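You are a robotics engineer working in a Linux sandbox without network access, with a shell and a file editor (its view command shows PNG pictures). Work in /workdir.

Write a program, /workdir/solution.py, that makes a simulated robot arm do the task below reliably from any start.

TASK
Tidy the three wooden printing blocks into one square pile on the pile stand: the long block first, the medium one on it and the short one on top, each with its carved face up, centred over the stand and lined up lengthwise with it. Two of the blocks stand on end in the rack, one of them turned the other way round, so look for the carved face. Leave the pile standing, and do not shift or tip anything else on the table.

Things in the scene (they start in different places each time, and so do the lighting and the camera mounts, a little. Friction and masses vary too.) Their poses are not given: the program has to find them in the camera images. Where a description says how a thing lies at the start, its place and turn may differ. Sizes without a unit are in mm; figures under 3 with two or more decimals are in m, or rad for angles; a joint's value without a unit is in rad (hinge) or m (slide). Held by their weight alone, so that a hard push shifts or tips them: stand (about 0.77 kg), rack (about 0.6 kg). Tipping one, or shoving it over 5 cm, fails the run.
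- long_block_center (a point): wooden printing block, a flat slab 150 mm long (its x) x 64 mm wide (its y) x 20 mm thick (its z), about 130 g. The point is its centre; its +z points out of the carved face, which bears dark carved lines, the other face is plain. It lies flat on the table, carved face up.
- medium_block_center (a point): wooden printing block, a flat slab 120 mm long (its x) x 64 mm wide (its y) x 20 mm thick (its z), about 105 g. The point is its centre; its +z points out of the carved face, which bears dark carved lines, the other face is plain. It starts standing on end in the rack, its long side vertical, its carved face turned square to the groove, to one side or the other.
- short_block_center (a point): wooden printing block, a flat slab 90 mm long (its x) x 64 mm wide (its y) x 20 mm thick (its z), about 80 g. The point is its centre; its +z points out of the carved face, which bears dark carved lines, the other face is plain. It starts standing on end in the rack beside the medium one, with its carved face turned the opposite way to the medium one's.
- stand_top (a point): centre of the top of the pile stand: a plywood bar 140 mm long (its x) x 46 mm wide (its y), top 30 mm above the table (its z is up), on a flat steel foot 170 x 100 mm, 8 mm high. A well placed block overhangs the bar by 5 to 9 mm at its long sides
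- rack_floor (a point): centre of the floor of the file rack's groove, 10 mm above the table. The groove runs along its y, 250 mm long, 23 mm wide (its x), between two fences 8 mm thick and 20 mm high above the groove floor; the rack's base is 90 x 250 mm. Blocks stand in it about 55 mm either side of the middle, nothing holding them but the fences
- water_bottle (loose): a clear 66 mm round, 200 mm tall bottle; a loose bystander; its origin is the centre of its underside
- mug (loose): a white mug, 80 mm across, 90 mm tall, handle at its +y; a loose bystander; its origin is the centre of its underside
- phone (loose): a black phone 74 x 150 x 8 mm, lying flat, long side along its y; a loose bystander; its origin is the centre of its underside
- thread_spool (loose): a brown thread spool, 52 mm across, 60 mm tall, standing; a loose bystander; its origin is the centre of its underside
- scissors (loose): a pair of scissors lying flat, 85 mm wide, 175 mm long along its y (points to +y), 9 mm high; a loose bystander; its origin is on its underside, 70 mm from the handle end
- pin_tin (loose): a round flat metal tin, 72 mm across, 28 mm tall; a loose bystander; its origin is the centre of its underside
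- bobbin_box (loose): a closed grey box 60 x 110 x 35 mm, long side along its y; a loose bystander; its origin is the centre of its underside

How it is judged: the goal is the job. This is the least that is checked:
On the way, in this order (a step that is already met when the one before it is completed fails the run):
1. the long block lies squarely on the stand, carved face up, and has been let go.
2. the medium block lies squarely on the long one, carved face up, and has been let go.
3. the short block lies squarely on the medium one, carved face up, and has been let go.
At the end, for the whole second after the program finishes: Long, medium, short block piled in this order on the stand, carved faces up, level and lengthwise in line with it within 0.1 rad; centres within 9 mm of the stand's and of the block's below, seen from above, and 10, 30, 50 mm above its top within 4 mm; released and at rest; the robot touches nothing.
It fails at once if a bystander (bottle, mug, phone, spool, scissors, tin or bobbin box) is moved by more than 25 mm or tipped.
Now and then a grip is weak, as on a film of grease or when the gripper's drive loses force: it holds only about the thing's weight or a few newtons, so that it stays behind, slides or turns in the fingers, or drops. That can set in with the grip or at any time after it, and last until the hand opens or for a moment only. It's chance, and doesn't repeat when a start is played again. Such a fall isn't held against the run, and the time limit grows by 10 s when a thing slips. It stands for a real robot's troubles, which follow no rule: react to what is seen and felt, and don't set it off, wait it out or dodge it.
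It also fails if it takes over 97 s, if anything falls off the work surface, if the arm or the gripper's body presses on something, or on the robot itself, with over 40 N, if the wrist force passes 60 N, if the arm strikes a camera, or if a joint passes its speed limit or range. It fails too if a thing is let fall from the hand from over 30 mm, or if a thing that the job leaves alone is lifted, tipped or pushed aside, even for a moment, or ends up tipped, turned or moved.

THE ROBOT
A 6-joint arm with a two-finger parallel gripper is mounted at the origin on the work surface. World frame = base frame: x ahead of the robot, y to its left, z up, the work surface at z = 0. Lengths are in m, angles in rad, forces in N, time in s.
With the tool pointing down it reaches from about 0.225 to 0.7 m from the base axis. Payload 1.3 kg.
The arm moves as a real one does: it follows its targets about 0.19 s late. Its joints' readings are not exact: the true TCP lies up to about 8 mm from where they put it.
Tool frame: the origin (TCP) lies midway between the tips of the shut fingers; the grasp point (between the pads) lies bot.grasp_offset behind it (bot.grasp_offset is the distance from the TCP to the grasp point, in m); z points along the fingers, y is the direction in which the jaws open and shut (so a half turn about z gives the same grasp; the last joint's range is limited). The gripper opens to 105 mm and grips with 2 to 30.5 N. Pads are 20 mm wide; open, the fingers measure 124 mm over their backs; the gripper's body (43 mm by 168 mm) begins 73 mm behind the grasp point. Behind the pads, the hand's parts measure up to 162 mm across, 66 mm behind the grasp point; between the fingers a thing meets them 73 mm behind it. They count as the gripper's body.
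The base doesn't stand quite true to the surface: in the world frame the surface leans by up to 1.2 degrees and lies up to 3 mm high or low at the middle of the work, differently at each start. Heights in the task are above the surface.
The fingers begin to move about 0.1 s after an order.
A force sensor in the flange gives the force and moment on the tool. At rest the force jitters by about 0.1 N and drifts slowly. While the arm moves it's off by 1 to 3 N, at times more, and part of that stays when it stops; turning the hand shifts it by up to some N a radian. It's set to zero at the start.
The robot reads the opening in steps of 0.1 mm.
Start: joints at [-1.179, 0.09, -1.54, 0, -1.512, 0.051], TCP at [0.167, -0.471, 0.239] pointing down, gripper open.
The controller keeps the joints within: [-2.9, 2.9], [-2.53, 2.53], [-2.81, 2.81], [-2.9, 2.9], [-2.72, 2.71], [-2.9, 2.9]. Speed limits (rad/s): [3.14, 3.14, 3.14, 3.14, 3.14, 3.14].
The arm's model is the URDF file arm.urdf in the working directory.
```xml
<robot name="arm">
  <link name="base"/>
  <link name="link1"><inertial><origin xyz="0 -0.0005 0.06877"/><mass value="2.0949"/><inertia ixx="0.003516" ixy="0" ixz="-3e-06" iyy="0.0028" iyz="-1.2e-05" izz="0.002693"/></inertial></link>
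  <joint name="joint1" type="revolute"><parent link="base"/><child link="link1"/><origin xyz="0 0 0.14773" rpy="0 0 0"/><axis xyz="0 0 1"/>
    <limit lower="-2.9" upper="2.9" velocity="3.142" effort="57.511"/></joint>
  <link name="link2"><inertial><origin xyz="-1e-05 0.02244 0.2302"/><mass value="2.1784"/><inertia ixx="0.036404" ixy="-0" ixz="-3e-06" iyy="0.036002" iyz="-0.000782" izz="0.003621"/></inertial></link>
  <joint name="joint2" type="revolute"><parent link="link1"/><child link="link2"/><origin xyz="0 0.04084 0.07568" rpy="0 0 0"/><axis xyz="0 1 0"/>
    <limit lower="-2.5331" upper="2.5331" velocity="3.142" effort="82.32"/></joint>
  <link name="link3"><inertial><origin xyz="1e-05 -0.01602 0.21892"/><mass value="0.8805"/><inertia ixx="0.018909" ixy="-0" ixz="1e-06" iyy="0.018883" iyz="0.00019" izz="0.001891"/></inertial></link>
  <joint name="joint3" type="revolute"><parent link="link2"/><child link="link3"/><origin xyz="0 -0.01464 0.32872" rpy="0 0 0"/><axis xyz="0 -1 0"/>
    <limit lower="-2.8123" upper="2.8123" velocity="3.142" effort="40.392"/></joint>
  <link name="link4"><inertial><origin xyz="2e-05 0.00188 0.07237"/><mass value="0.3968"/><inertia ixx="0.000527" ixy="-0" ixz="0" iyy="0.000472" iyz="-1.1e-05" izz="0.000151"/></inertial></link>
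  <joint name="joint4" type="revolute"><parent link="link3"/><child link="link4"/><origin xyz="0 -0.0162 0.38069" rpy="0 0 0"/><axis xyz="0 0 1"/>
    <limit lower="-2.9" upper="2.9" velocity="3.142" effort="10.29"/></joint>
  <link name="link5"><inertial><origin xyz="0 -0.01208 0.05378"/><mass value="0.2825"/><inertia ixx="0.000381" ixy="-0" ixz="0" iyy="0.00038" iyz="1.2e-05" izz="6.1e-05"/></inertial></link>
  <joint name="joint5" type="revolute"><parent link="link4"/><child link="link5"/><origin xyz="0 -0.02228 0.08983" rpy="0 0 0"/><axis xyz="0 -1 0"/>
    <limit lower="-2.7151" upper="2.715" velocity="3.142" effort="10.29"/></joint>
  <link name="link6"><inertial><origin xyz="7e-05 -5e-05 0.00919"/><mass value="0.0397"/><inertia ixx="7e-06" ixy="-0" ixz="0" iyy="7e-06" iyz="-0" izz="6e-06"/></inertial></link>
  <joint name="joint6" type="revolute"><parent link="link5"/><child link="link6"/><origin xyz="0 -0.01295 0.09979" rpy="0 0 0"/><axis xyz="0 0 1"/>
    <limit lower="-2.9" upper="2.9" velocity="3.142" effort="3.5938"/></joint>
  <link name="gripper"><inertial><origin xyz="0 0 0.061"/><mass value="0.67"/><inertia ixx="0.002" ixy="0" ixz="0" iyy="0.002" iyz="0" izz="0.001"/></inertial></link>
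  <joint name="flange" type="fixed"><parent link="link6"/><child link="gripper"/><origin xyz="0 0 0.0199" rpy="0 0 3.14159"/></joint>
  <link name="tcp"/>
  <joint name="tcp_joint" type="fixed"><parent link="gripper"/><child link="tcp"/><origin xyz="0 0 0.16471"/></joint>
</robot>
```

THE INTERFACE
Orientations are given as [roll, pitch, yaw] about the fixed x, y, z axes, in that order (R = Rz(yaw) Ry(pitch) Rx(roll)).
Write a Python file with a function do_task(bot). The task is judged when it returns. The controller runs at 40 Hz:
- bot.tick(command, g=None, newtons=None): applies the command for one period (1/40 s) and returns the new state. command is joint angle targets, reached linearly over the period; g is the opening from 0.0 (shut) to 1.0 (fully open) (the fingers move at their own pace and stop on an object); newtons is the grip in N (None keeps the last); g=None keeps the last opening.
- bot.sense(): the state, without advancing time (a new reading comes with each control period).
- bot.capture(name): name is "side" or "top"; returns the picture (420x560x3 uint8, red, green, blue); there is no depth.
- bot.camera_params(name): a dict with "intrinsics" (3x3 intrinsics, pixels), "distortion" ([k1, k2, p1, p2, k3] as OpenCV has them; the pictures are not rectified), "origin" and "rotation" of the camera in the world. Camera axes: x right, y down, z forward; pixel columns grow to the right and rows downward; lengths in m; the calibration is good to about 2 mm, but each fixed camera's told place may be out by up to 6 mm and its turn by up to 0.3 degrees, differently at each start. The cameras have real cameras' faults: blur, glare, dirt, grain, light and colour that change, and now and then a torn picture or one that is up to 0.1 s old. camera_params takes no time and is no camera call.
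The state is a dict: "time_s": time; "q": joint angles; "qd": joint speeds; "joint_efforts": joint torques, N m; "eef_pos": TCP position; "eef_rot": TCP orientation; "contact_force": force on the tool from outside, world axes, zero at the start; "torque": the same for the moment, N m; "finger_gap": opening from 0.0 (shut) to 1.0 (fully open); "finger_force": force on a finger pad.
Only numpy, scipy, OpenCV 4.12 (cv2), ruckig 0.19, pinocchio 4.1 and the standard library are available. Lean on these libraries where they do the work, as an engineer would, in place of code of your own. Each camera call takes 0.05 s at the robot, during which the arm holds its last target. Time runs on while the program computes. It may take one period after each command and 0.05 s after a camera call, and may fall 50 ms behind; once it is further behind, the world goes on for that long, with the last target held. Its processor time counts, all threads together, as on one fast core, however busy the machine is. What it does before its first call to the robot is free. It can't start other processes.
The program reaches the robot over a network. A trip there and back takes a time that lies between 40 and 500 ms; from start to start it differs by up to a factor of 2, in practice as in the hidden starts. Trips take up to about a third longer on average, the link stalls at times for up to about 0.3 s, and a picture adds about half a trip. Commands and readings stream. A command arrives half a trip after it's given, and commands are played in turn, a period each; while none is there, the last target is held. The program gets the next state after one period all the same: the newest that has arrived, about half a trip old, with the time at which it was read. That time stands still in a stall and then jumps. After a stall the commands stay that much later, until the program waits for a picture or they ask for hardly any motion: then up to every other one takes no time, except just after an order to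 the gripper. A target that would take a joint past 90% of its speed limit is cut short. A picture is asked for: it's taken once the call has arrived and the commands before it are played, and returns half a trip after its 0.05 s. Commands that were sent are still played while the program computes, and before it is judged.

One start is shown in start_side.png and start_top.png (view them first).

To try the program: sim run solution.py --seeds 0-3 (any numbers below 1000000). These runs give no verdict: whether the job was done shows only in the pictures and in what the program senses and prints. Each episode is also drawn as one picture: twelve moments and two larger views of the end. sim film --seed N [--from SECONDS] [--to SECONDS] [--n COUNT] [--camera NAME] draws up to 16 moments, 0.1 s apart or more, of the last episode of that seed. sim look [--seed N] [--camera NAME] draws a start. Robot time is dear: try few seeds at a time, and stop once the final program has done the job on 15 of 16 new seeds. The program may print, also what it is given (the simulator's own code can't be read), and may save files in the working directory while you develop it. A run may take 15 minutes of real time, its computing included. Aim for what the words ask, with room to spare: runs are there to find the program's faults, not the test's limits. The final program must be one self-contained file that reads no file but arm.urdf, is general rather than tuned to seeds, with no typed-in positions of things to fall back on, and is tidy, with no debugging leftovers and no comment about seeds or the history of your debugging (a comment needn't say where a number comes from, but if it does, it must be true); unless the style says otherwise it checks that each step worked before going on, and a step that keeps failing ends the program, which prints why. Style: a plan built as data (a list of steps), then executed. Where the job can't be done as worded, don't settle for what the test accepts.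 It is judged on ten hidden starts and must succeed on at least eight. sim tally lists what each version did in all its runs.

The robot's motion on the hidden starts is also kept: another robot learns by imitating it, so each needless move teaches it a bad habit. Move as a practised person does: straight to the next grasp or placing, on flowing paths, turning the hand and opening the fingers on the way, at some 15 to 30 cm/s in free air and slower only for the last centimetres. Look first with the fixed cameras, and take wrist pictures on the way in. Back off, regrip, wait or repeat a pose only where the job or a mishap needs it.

```bash
cd /workdir; ls -la; sim --help; nproc; python3 -V
```

View /workdir/start_side.png

View /workdir/start_top.png

```text
total 676
drwxr-xr-x  3 agent agent   4096 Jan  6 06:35 .
drwxr-xr-x 23 root  root    4096 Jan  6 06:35 ..
-rw-r--r--  1 agent agent   3019 Jan  1  1970 arm.urdf
drwxr-xr-x  2 agent agent   4096 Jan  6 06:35 pics
-rw-r--r--  1 agent agent 270300 Jan  1  1970 start_side.png
-rw-r--r--  1 agent agent 403257 Jan  1  1970 start_top.png
usage: sim [-h] {run,look,film,tally} ...

positional arguments:
  {run,look,film,tally}

options:
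  -h, --help            show this help message and exit
4
Python 3.13.15
```

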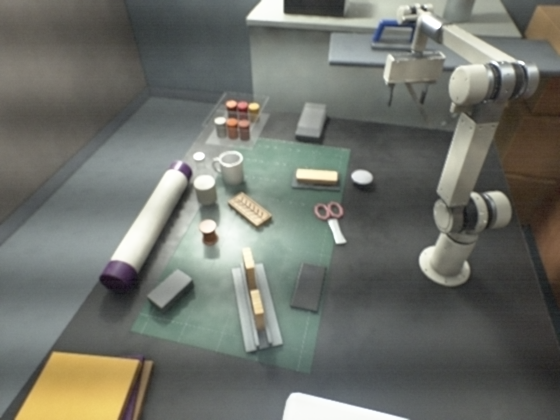

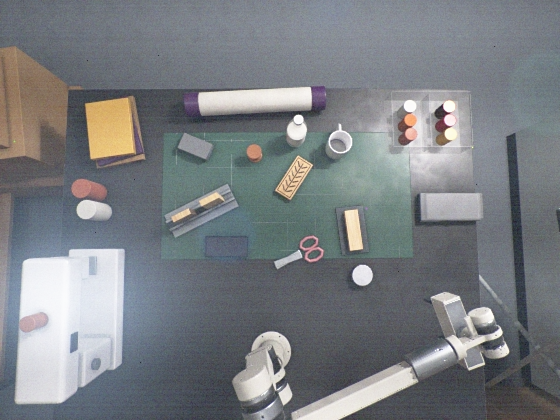

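```bash
cd /workdir; for c in run look film tally; do sim $c --help; done; ls pics; cat arm.urdf | head -5; python3 -c "import cv2,scipy,pinocchio,ruckig;print('ok')"; python3 -c "import matplotlib"; pip list 2>/dev/null; sim look --seed 1
```

```text
usage: sim run [-h] [--seeds SEEDS] [--film] program

positional arguments:
  program

options:
  -h, --help     show this help message and exit
  --seeds SEEDS
  --film
usage: sim look [-h] [--seed SEED] [--camera CAMERA]

options:
  -h, --help       show this help message and exit
  --seed SEED
  --camera CAMERA
usage: sim film [-h] [--seed SEED] [--from START] [--to STOP] [--n N]
                [--camera CAMERA]

options:
  -h, --help       show this help message and exit
  --seed SEED
  --from START
  --to STOP
  --n N
  --camera CAMERA
usage: sim tally [-h] [program]

positional arguments:
  program

options:
  -h, --help  show this help message and exit
<robot name="arm">
  <link name="base"/>
  <link name="link1"><inertial><origin xyz="0 -0.0005 0.06877"/><mass value="2.0949"/><inertia ixx="0.003516" ixy="0" ixz="-3e-06" iyy="0.0028" iyz="-1.2e-05" izz="0.002693"/></inertial></link>
  <joint name="joint1" type="revolute"><parent link="base"/><child link="link1"/><origin xyz="0 0 0.14773" rpy="0 0 0"/><axis xyz="0 0 1"/>
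    <limit lower="-2.9" upper="2.9" velocity="3.142" effort="57.511"/></joint>
ok
picture: /workdir/pics/look_1.png
Traceback (most recent call last):
  File "<string>", line 1, in <module>
    import matplotlib
ModuleNotFoundError: No module named 'matplotlib'
```

View /workdir/pics/look_1.png

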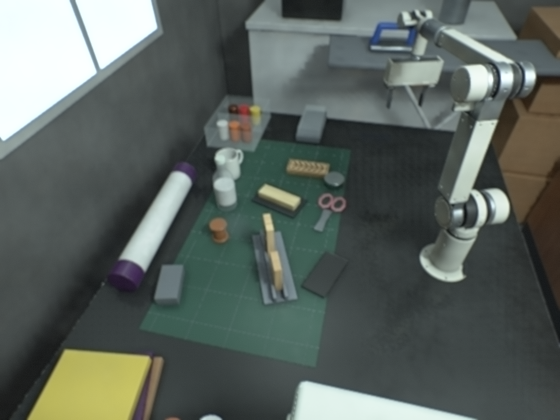

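```bash
cd /workdir; mkdir -p data; cat > probe.py <<'E'
import numpy as np, pickle, os, time
def do_task(bot):
    s=bot.sense(); print(s, bot.grasp_offset, [a for a in dir(bot) if a[0]!='_'])
    d={'s':s,'cam':{n:bot.camera_params(n) for n in('side','top')},'img':{'side':[],'top':[]}}
    print(d['cam'])
    for i in range(3):
        for n in('side','top'):
            d['img'][n].append(bot.capture(n)); print(n,bot.sense()['time_s'])
    pickle.dump(d,open('/workdir/data/p_%d.pkl'%time.time_ns(),'wb'))
E
time sim run probe.py --seeds 0-1; ls data pics
```

```text
seed 0: ran (2.16 s)
  peaks (forces smoothed over 0.04 s; joint_speed as a share of its limit): {'wrist_N': 0.01, 'joint_speed': 0.0}
  printed:
    {'time_s': 0.0, 'q': array([-1.17951437e+00,  9.09323052e-02, -1.53978284e+00,  1.27392997e-04,
           -1.51150464e+00,  5.04532996e-02]), 'qd': array([ 4.31572093e-04, -4.67566343e-04,  8.50897418e-04, -1.04095078e-04,
           -3.16340846e-03, -8.19009369e-05]), 'joint_efforts': array([-4.75408063e-03, -8.98745984e+00,  1.02064126e+01, -3.96491795e-01,
            6.95964953e-03,  2.01912022e-02]), 'eef_pos': array([ 0.16714818, -0.47121515,  0.23819134]), 'eef_rot': array([-3.14149728e+00,  6.32744773e-04, -1.22997523e+00]), 'contact_force': array([0., 0., 0.]), 'torque': array([-4.36107096e-05, -6.13616616e-04,  3.71183072e-04]), 'finger_force': 0.0, 'finger_gap': 1.00001903674091} 0.0115 ['Unreachable', 'camera_params', 'capture', 'grasp_offset', 'sense', 'tick']
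    {'side': {'intrinsics': array([[372.505,   0.   , 279.5  ],
           [  0.   , 372.505, 209.5  ],
           [  0.   ,   0.   ,   1.   ]]), 'distortion': array([-0.05,  0.06,  0.  ,  0.  ,  0.  ]), 'origin': array([0.30814932, 0.73838057, 0.86860453]), 'rotation': array([-2.3436032 , -0.01272396, -2.88399136])}, 'top': {'intrinsics': array([[342.97375,   0.     , 283.70875],
           [  0.     , 342.57125, 212.5975 ],
           [  0.     ,   0.     ,   1.     ]]), 'distortion': array([-5.293e-02,  5.821e-02,  7.000e-05,  2.400e-04, -1.911e-02]), 'origin': array([ 0.38802396, -0.06686465,  1.20808617]), 'rotation': array([-3.03771522,  0.00906689, -1.57814115])}}
    side 0.1167
    top 0.2583
    side 0.3917
    top 0.55
    side 0.6833
    top 0.825
seed 1: ran (2.36 s)
  peaks (forces smoothed over 0.04 s; joint_speed as a share of its limit): {'wrist_N': 0.01, 'joint_speed': 0.0}
  printed:
    {'time_s': 0.0, 'q': array([-1.17950731e+00,  9.09497253e-02, -1.53981333e+00,  9.66662498e-05,
           -1.51149664e+00,  5.05108223e-02]), 'qd': array([-7.49809181e-05,  4.00347438e-05,  4.41521597e-04,  6.15448342e-05,
            2.35418655e-04,  9.22618291e-04]), 'joint_efforts': array([  0.19628771, -11.62662345,  10.22059907,  -0.36276825,
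             0.05414639,   0.04692843]), 'eef_pos': array([ 0.1671408 , -0.47121088,  0.2381694 ]), 'eef_rot': array([-3.14152996e+00,  6.71066327e-04, -1.23002387e+00]), 'contact_force': array([0., 0., 0.]), 'torque': array([0.00711217, 0.00474117, 0.00267994]), 'finger_force': 0.0, 'finger_gap': 1.00001903674091} 0.0115 ['Unreachable', 'camera_params', 'capture', 'grasp_offset', 'sense', 'tick']
    {'side': {'intrinsics': array([[372.505,   0.   , 279.5  ],
           [  0.   , 372.505, 209.5  ],
           [  0.   ,   0.   ,   1.   ]]), 'distortion': array([-0.05,  0.06,  0.  ,  0.  ,  0.  ]), 'origin': array([0.32187072, 0.76328595, 0.87353277]), 'rotation': array([-2.34233167e+00, -1.24938961e-03, -2.91770564e+00])}, 'top': {'intrinsics': array([[342.97375,   0.     , 283.70875],
           [  0.     , 342.57125, 212.5975 ],
           [  0.     ,   0.     ,   1.     ]]), 'distortion': array([-5.293e-02,  5.821e-02,  7.000e-05,  2.400e-04, -1.911e-02]), 'origin': array([ 0.39043789, -0.04149699,  1.2284282 ]), 'rotation': array([-3.04443816e+00,  1.54161317e-03, -1.59090799e+00])}}
    side 0.1333
    top 0.3083
    side 0.4917
    top 0.6667
    side 0.8417
    top 1.0167
2 run
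data:
p_1799217387978468444.pkl
p_1799217389070111691.pkl

pics:
look_1.png

real	0m6.850s
user	0m0.041s
sys	0m0.011s
```

```bash
cd /workdir; rm data/*; sed -i 's/; print(s, bot.grasp.*//; /print(d\[/d; s/; print(n,bot.sense().*//; s/range(3)/range(4)/' probe.py; sim run probe.py --seeds 0-11 | grep -v peaks; ls data pics
cat > mont.py <<'E'
import pickle,glob,cv2,numpy as np
fs=sorted(glob.glob('data/p_*.pkl'))
D=[pickle.load(open(f,'rb')) for f in fs]
for d in D: print(d['cam']['side']['origin'].round(3),d['cam']['top']['origin'].round(3))
for n,(x0,x1,y0,y1) in dict(top=(130,430,90,310),side=(110,410,120,370)).items():
    t=[cv2.resize(d['img'][n][0][y0:y1,x0:x1,::-1],None,fx=2,fy=2,interpolation=cv2.INTER_CUBIC) for d in D]
    cv2.imwrite(f'pics/m_{n}.png',np.vstack([np.hstack(t[i:i+3]) for i in range(0,12,3)]))
E
python3 mont.py
```

View /workdir/pics/m_top.png

View /workdir/pics/m_side.png

```text
seed 0: ran (2.44 s)
seed 1: ran (2.72 s)
seed 2: ran (2.41 s)
seed 3: ran (2.67 s)
seed 4: ran (2.42 s)
seed 5: ran (2.6 s)
seed 6: ran (2.57 s)
seed 7: ran (2.44 s)
seed 8: ran (2.29 s)
seed 9: ran (2.66 s)
seed 10: ran (2.59 s)
seed 11: ran (2.38 s)
12 run
data:
p_1799217405530654375.pkl
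p_1799217406272974321.pkl
p_1799217409863535832.pkl
p_1799217409913280074.pkl
p_1799217414551402249.pkl
p_1799217415245317014.pkl
p_1799217418260602234.pkl
p_1799217419234449346.pkl
p_1799217423222862695.pkl
p_1799217424585137385.pkl
p_1799217426662537156.pkl
p_1799217427034195456.pkl

pics:
look_1.png
[0.308 0.738 0.869] [ 0.388 -0.067  1.208]
[0.322 0.763 0.874] [ 0.39  -0.041  1.228]
[0.301 0.754 0.903] [ 0.377 -0.043  1.231]
[0.27  0.767 0.856] [ 0.37  -0.05   1.228]
[0.333 0.738 0.888] [ 0.386 -0.052  1.234]
[0.291 0.744 0.89 ] [ 0.381 -0.052  1.217]
[0.281 0.729 0.89 ] [ 0.356 -0.072  1.21 ]
[0.32  0.746 0.878] [ 0.425 -0.061  1.224]
[0.329 0.751 0.895] [ 0.411 -0.032  1.223]
[0.333 0.771 0.875] [ 0.397 -0.035  1.232]
[0.337 0.76  0.906] [ 0.424 -0.062  1.239]
[0.308 0.752 0.89 ] [ 0.367 -0.043  1.233]
```

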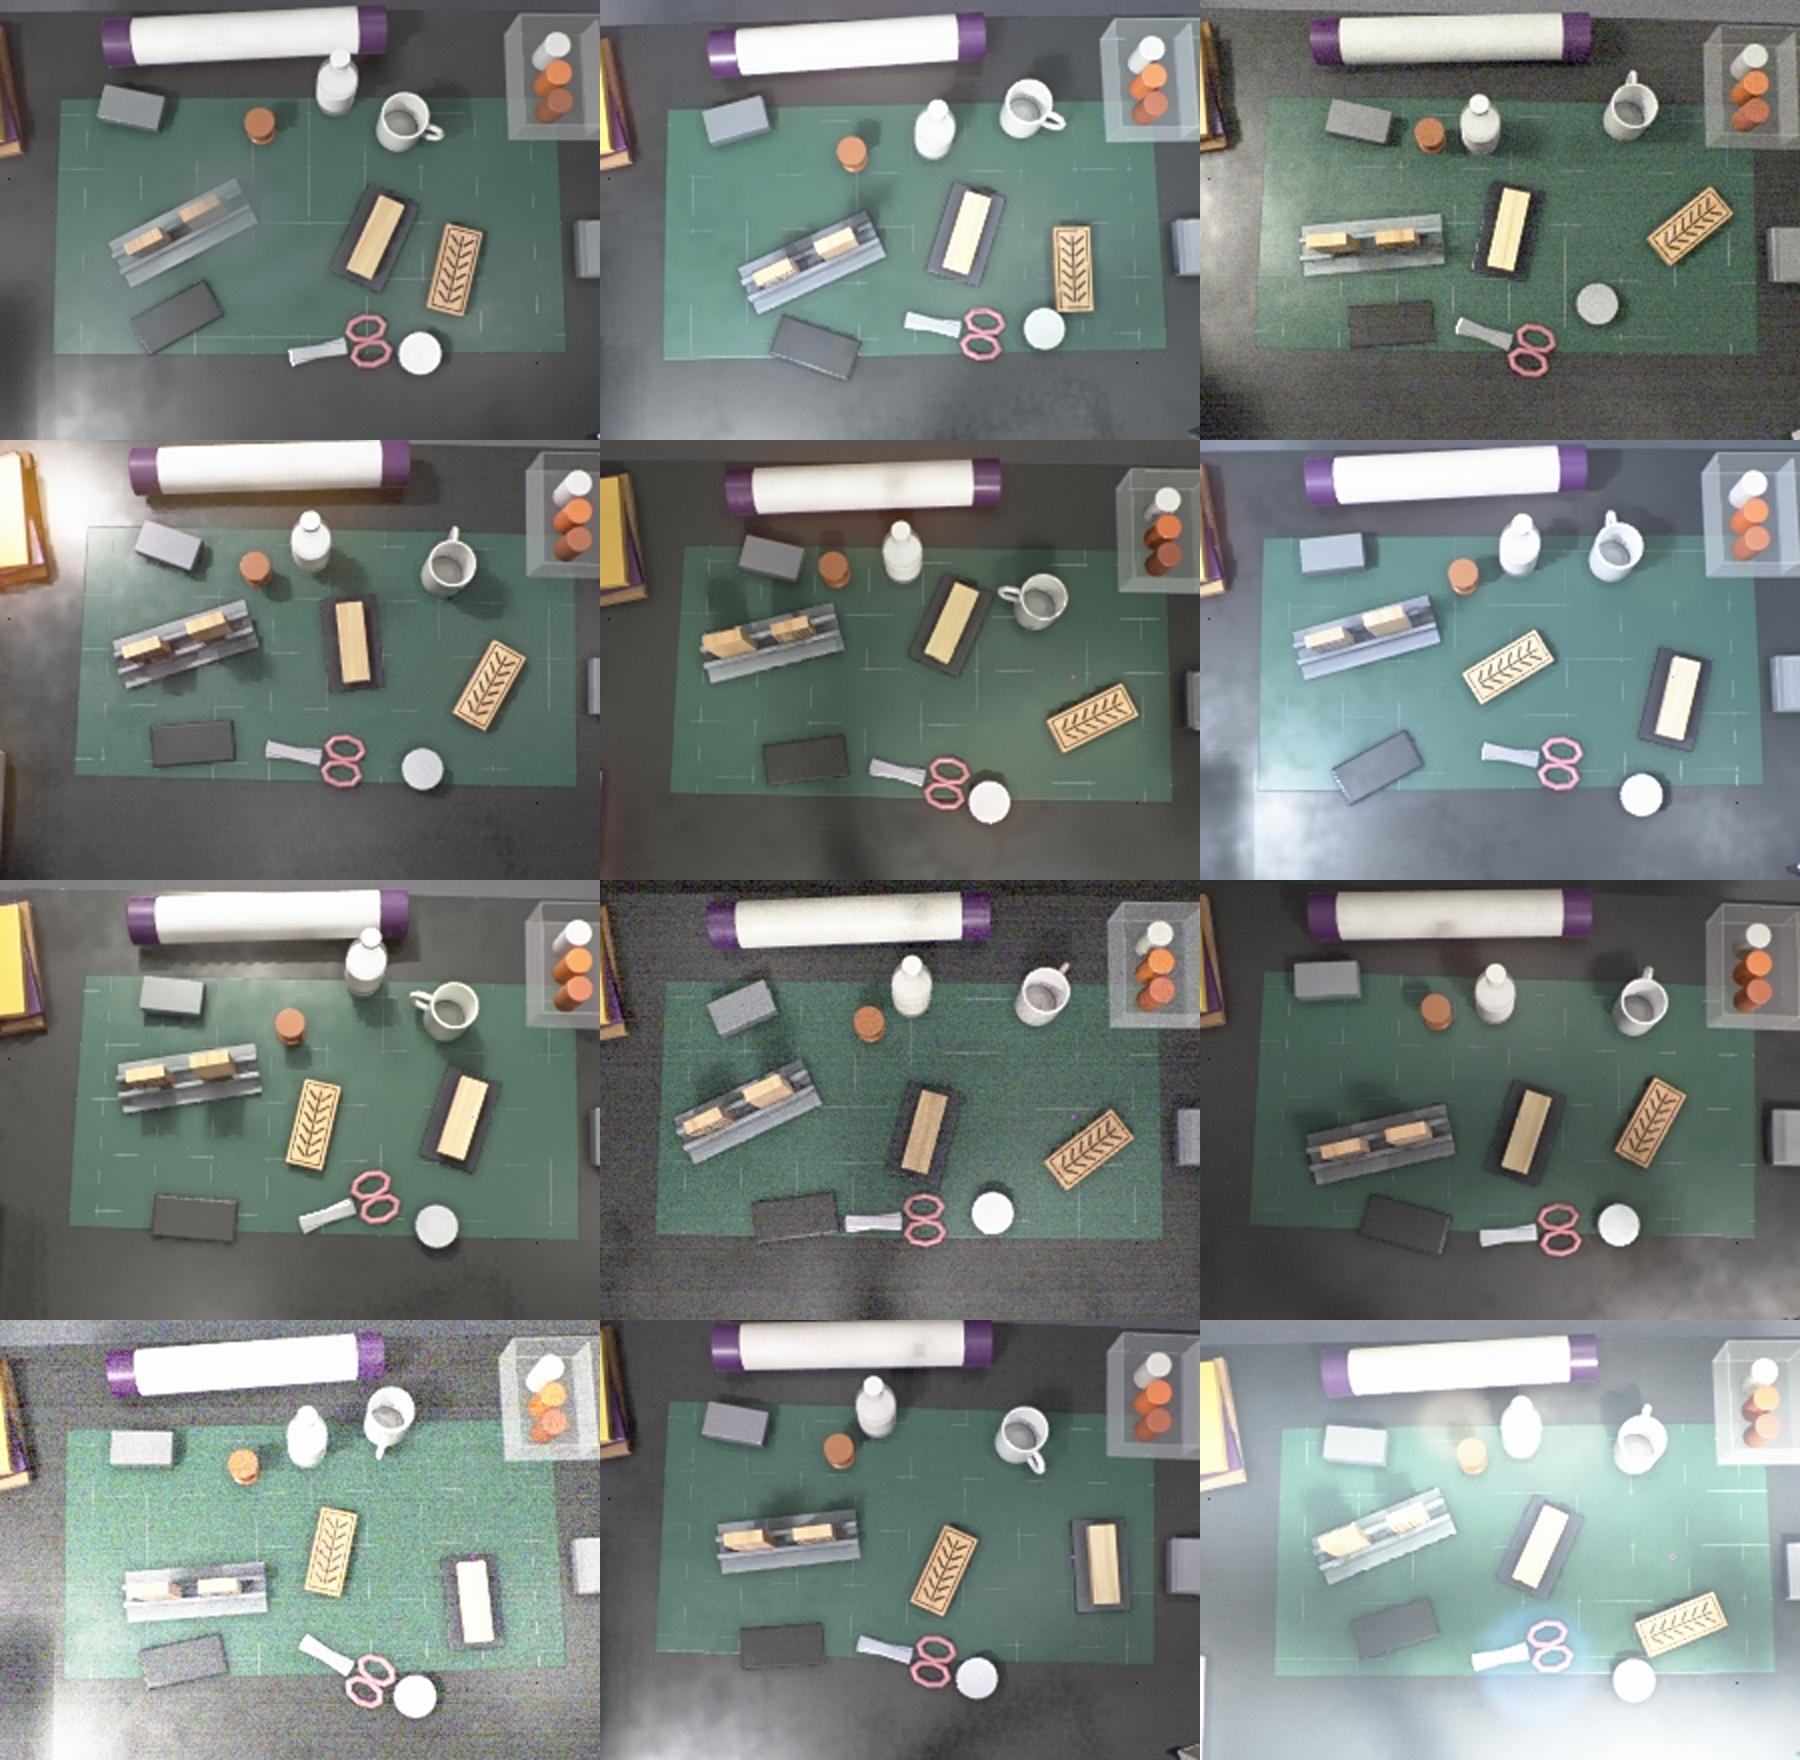

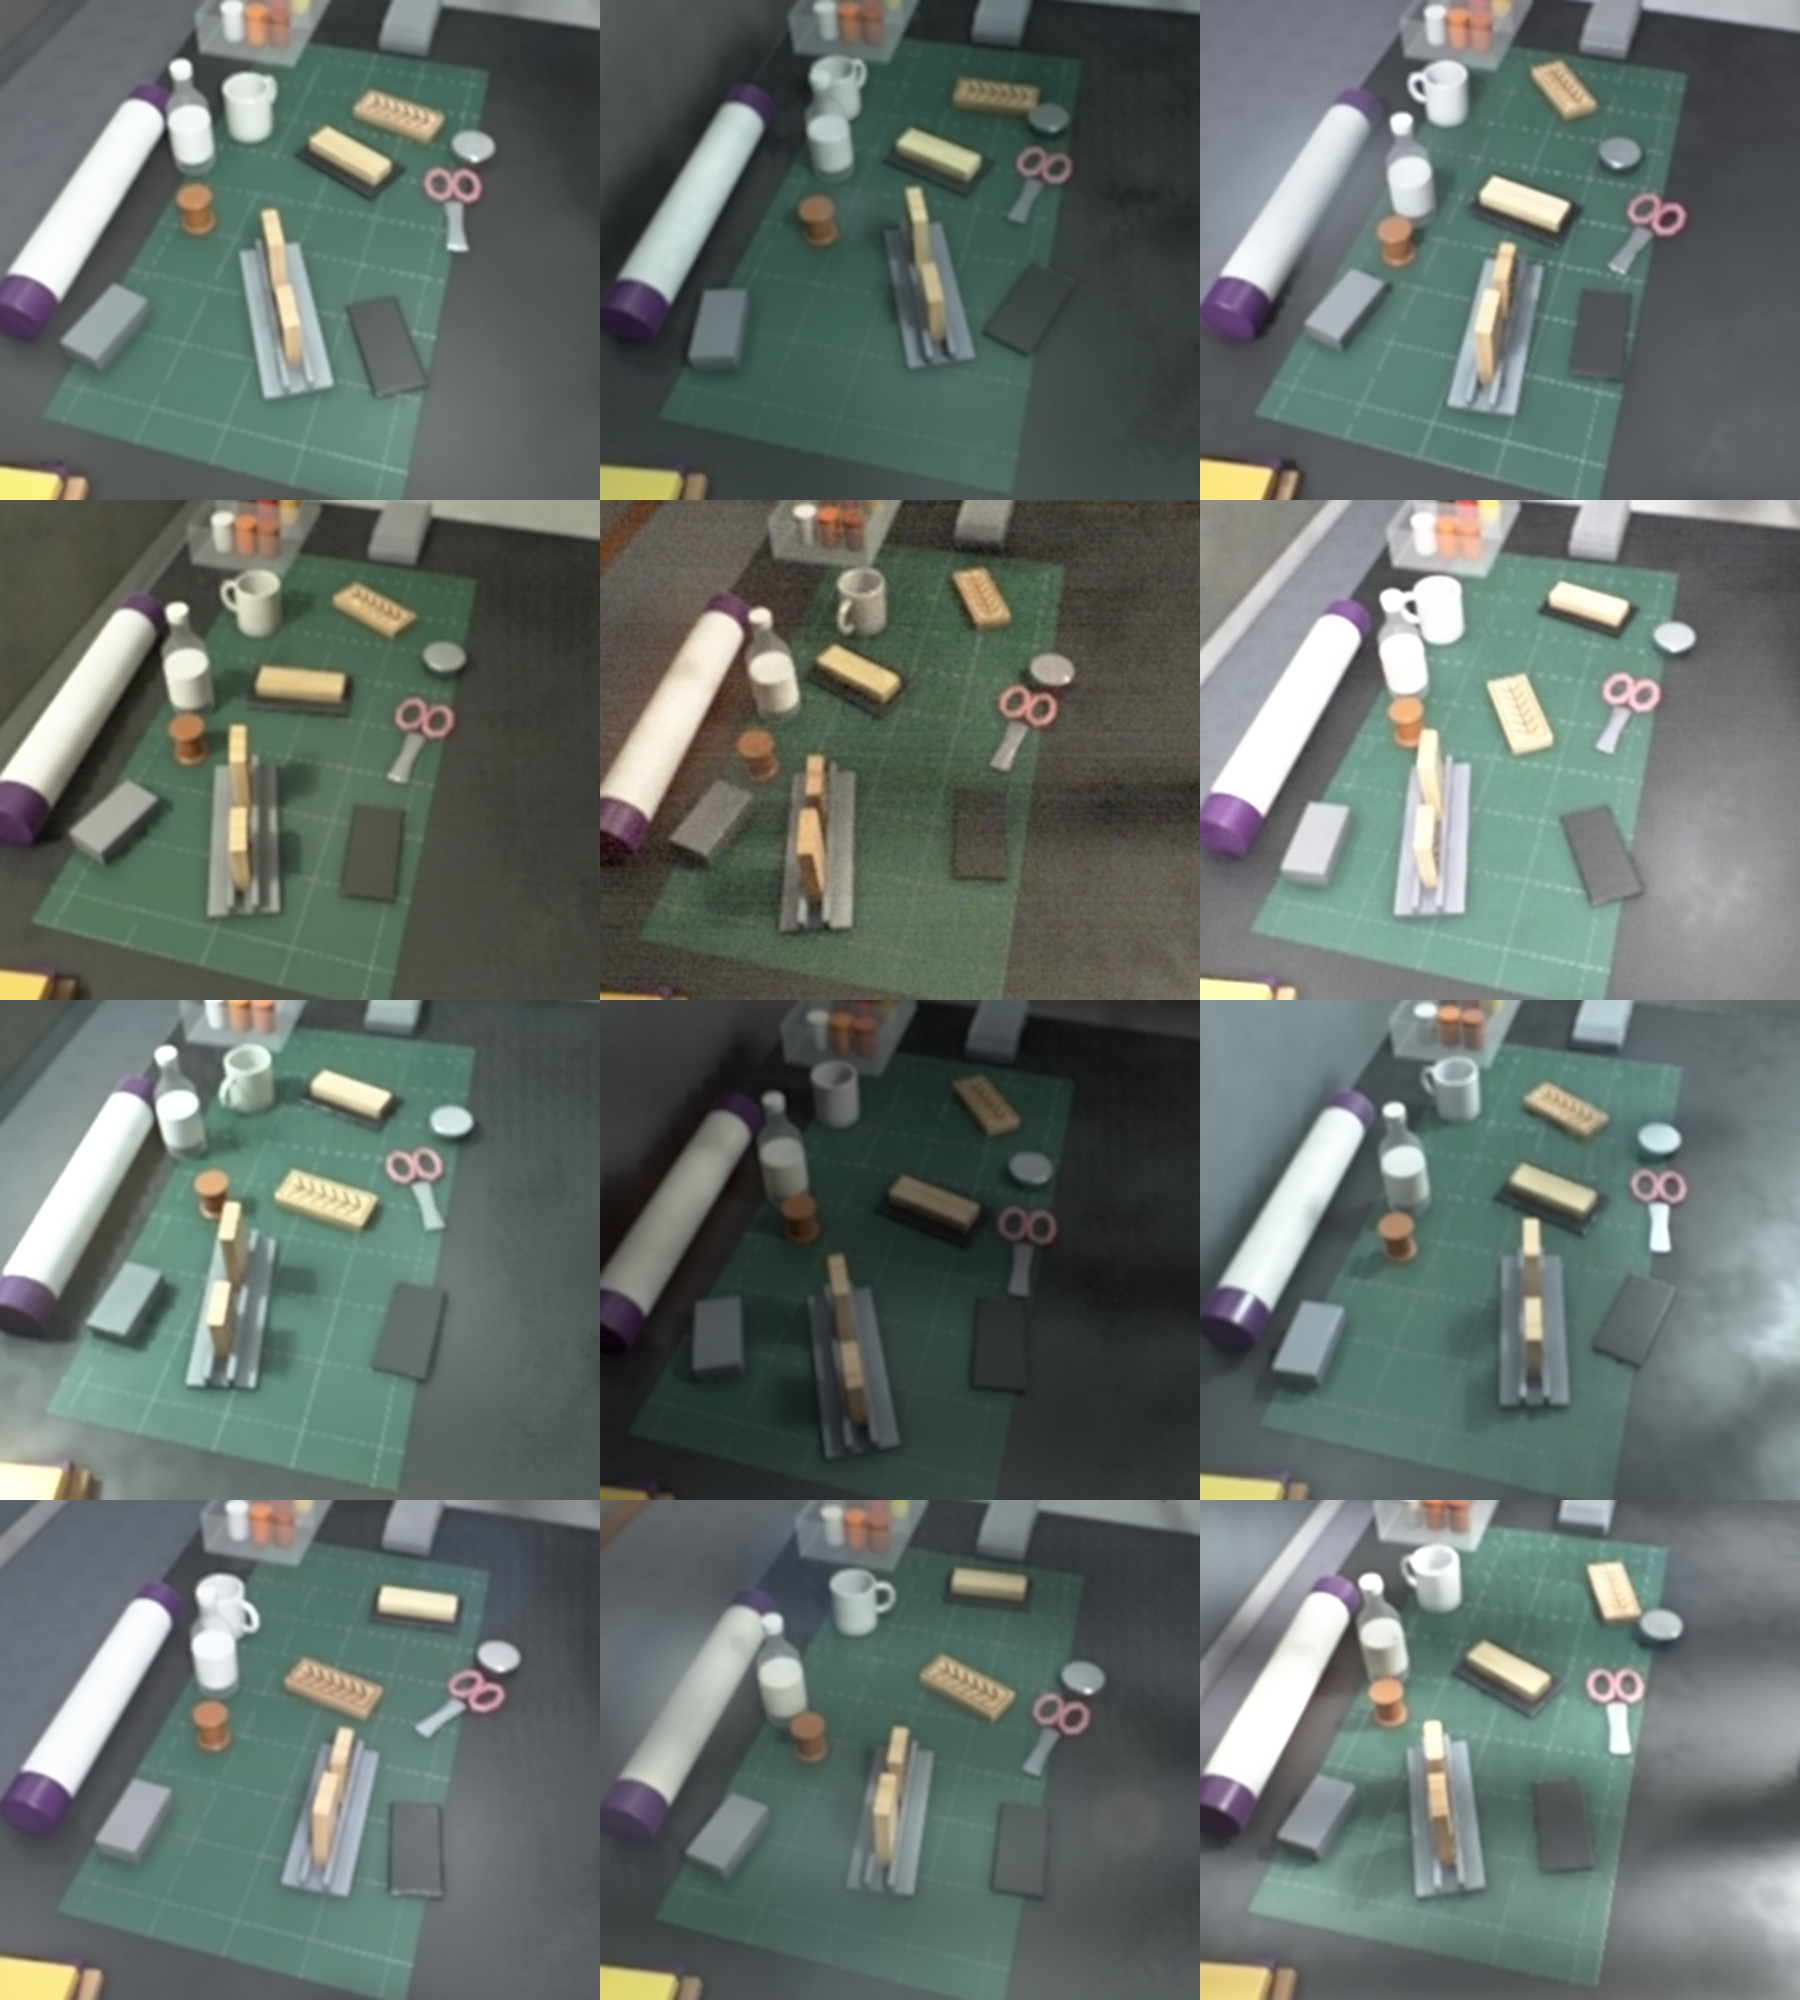

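```bash
cd /workdir; cat > mont2.py <<'E'
import pickle,glob,cv2,numpy as np
fs=sorted(glob.glob('data/p_*.pkl'))
D=[pickle.load(open(f,'rb')) for f in fs]
ct=[(88,115),(105,128),(85,120),(92,100),(85,98),(82,97),(92,97),(72,114),(90,130),(95,135),(92,110),(90,105)]
t=[]
for d,(x,y) in zip(D,ct):
    im=np.mean(d['img']['top'],0).astype(np.uint8); x+=130;y+=90
    t.append(cv2.resize(im[y-22:y+22,x-38:x+38,::-1],None,fx=8,fy=8,interpolation=cv2.INTER_NEAREST))
cv2.imwrite('pics/a.png',np.vstack([np.hstack(t[i:i+3]) for i in range(0,12,3)]))
cs=[(141,145),(163,135),(147,160),(120,152),(106,162),(114,155),(113,142),(123,167),(166,150),(166,150),(146,150),(119,148)]
t=[]
for d,(x,y) in zip(D,cs):
    im=np.mean(d['img']['side'],0).astype(np.uint8); x+=110;y+=120
    t.append(cv2.resize(im[y-48:y+48,x-20:x+20,::-1],None,fx=7,fy=7,interpolation=cv2.INTER_NEAREST))
cv2.imwrite('pics/b.png',np.vstack([np.hstack(t[i:i+6]) for i in range(0,12,6)]))
for d in D:
    print([[round(float(np.abs(d['img'][n][i].astype(float)-d['img'][n][0]).mean()),1) for i in (1,2,3)] for n in('top','side')])
E
python3 mont2.py; sim look --camera foo
```

View /workdir/pics/a.png

View /workdir/pics/b.png

```text
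[[1.3, 0.8, 0.8], [0.5, 0.5, 0.5]]
[[0.8, 0.8, 0.8], [0.6, 2.5, 2.6]]
[[6.5, 7.1, 6.8], [0.5, 0.6, 0.5]]
[[1.9, 1.9, 2.0], [1.0, 1.0, 1.0]]
[[4.1, 5.4, 3.9], [4.5, 5.1, 4.7]]
[[1.6, 1.1, 0.7], [1.5, 1.5, 1.5]]
[[3.0, 1.2, 1.6], [1.9, 3.4, 2.7]]
[[8.1, 8.2, 7.3], [5.3, 2.4, 5.3]]
[[4.3, 2.5, 5.5], [0.7, 0.7, 0.7]]
[[11.0, 10.9, 10.9], [1.3, 1.6, 0.7]]
[[1.8, 1.8, 1.9], [9.9, 4.3, 4.7]]
[[14.0, 24.2, 28.4], [30.7, 30.1, 21.5]]
refused: cameras: side, top
```

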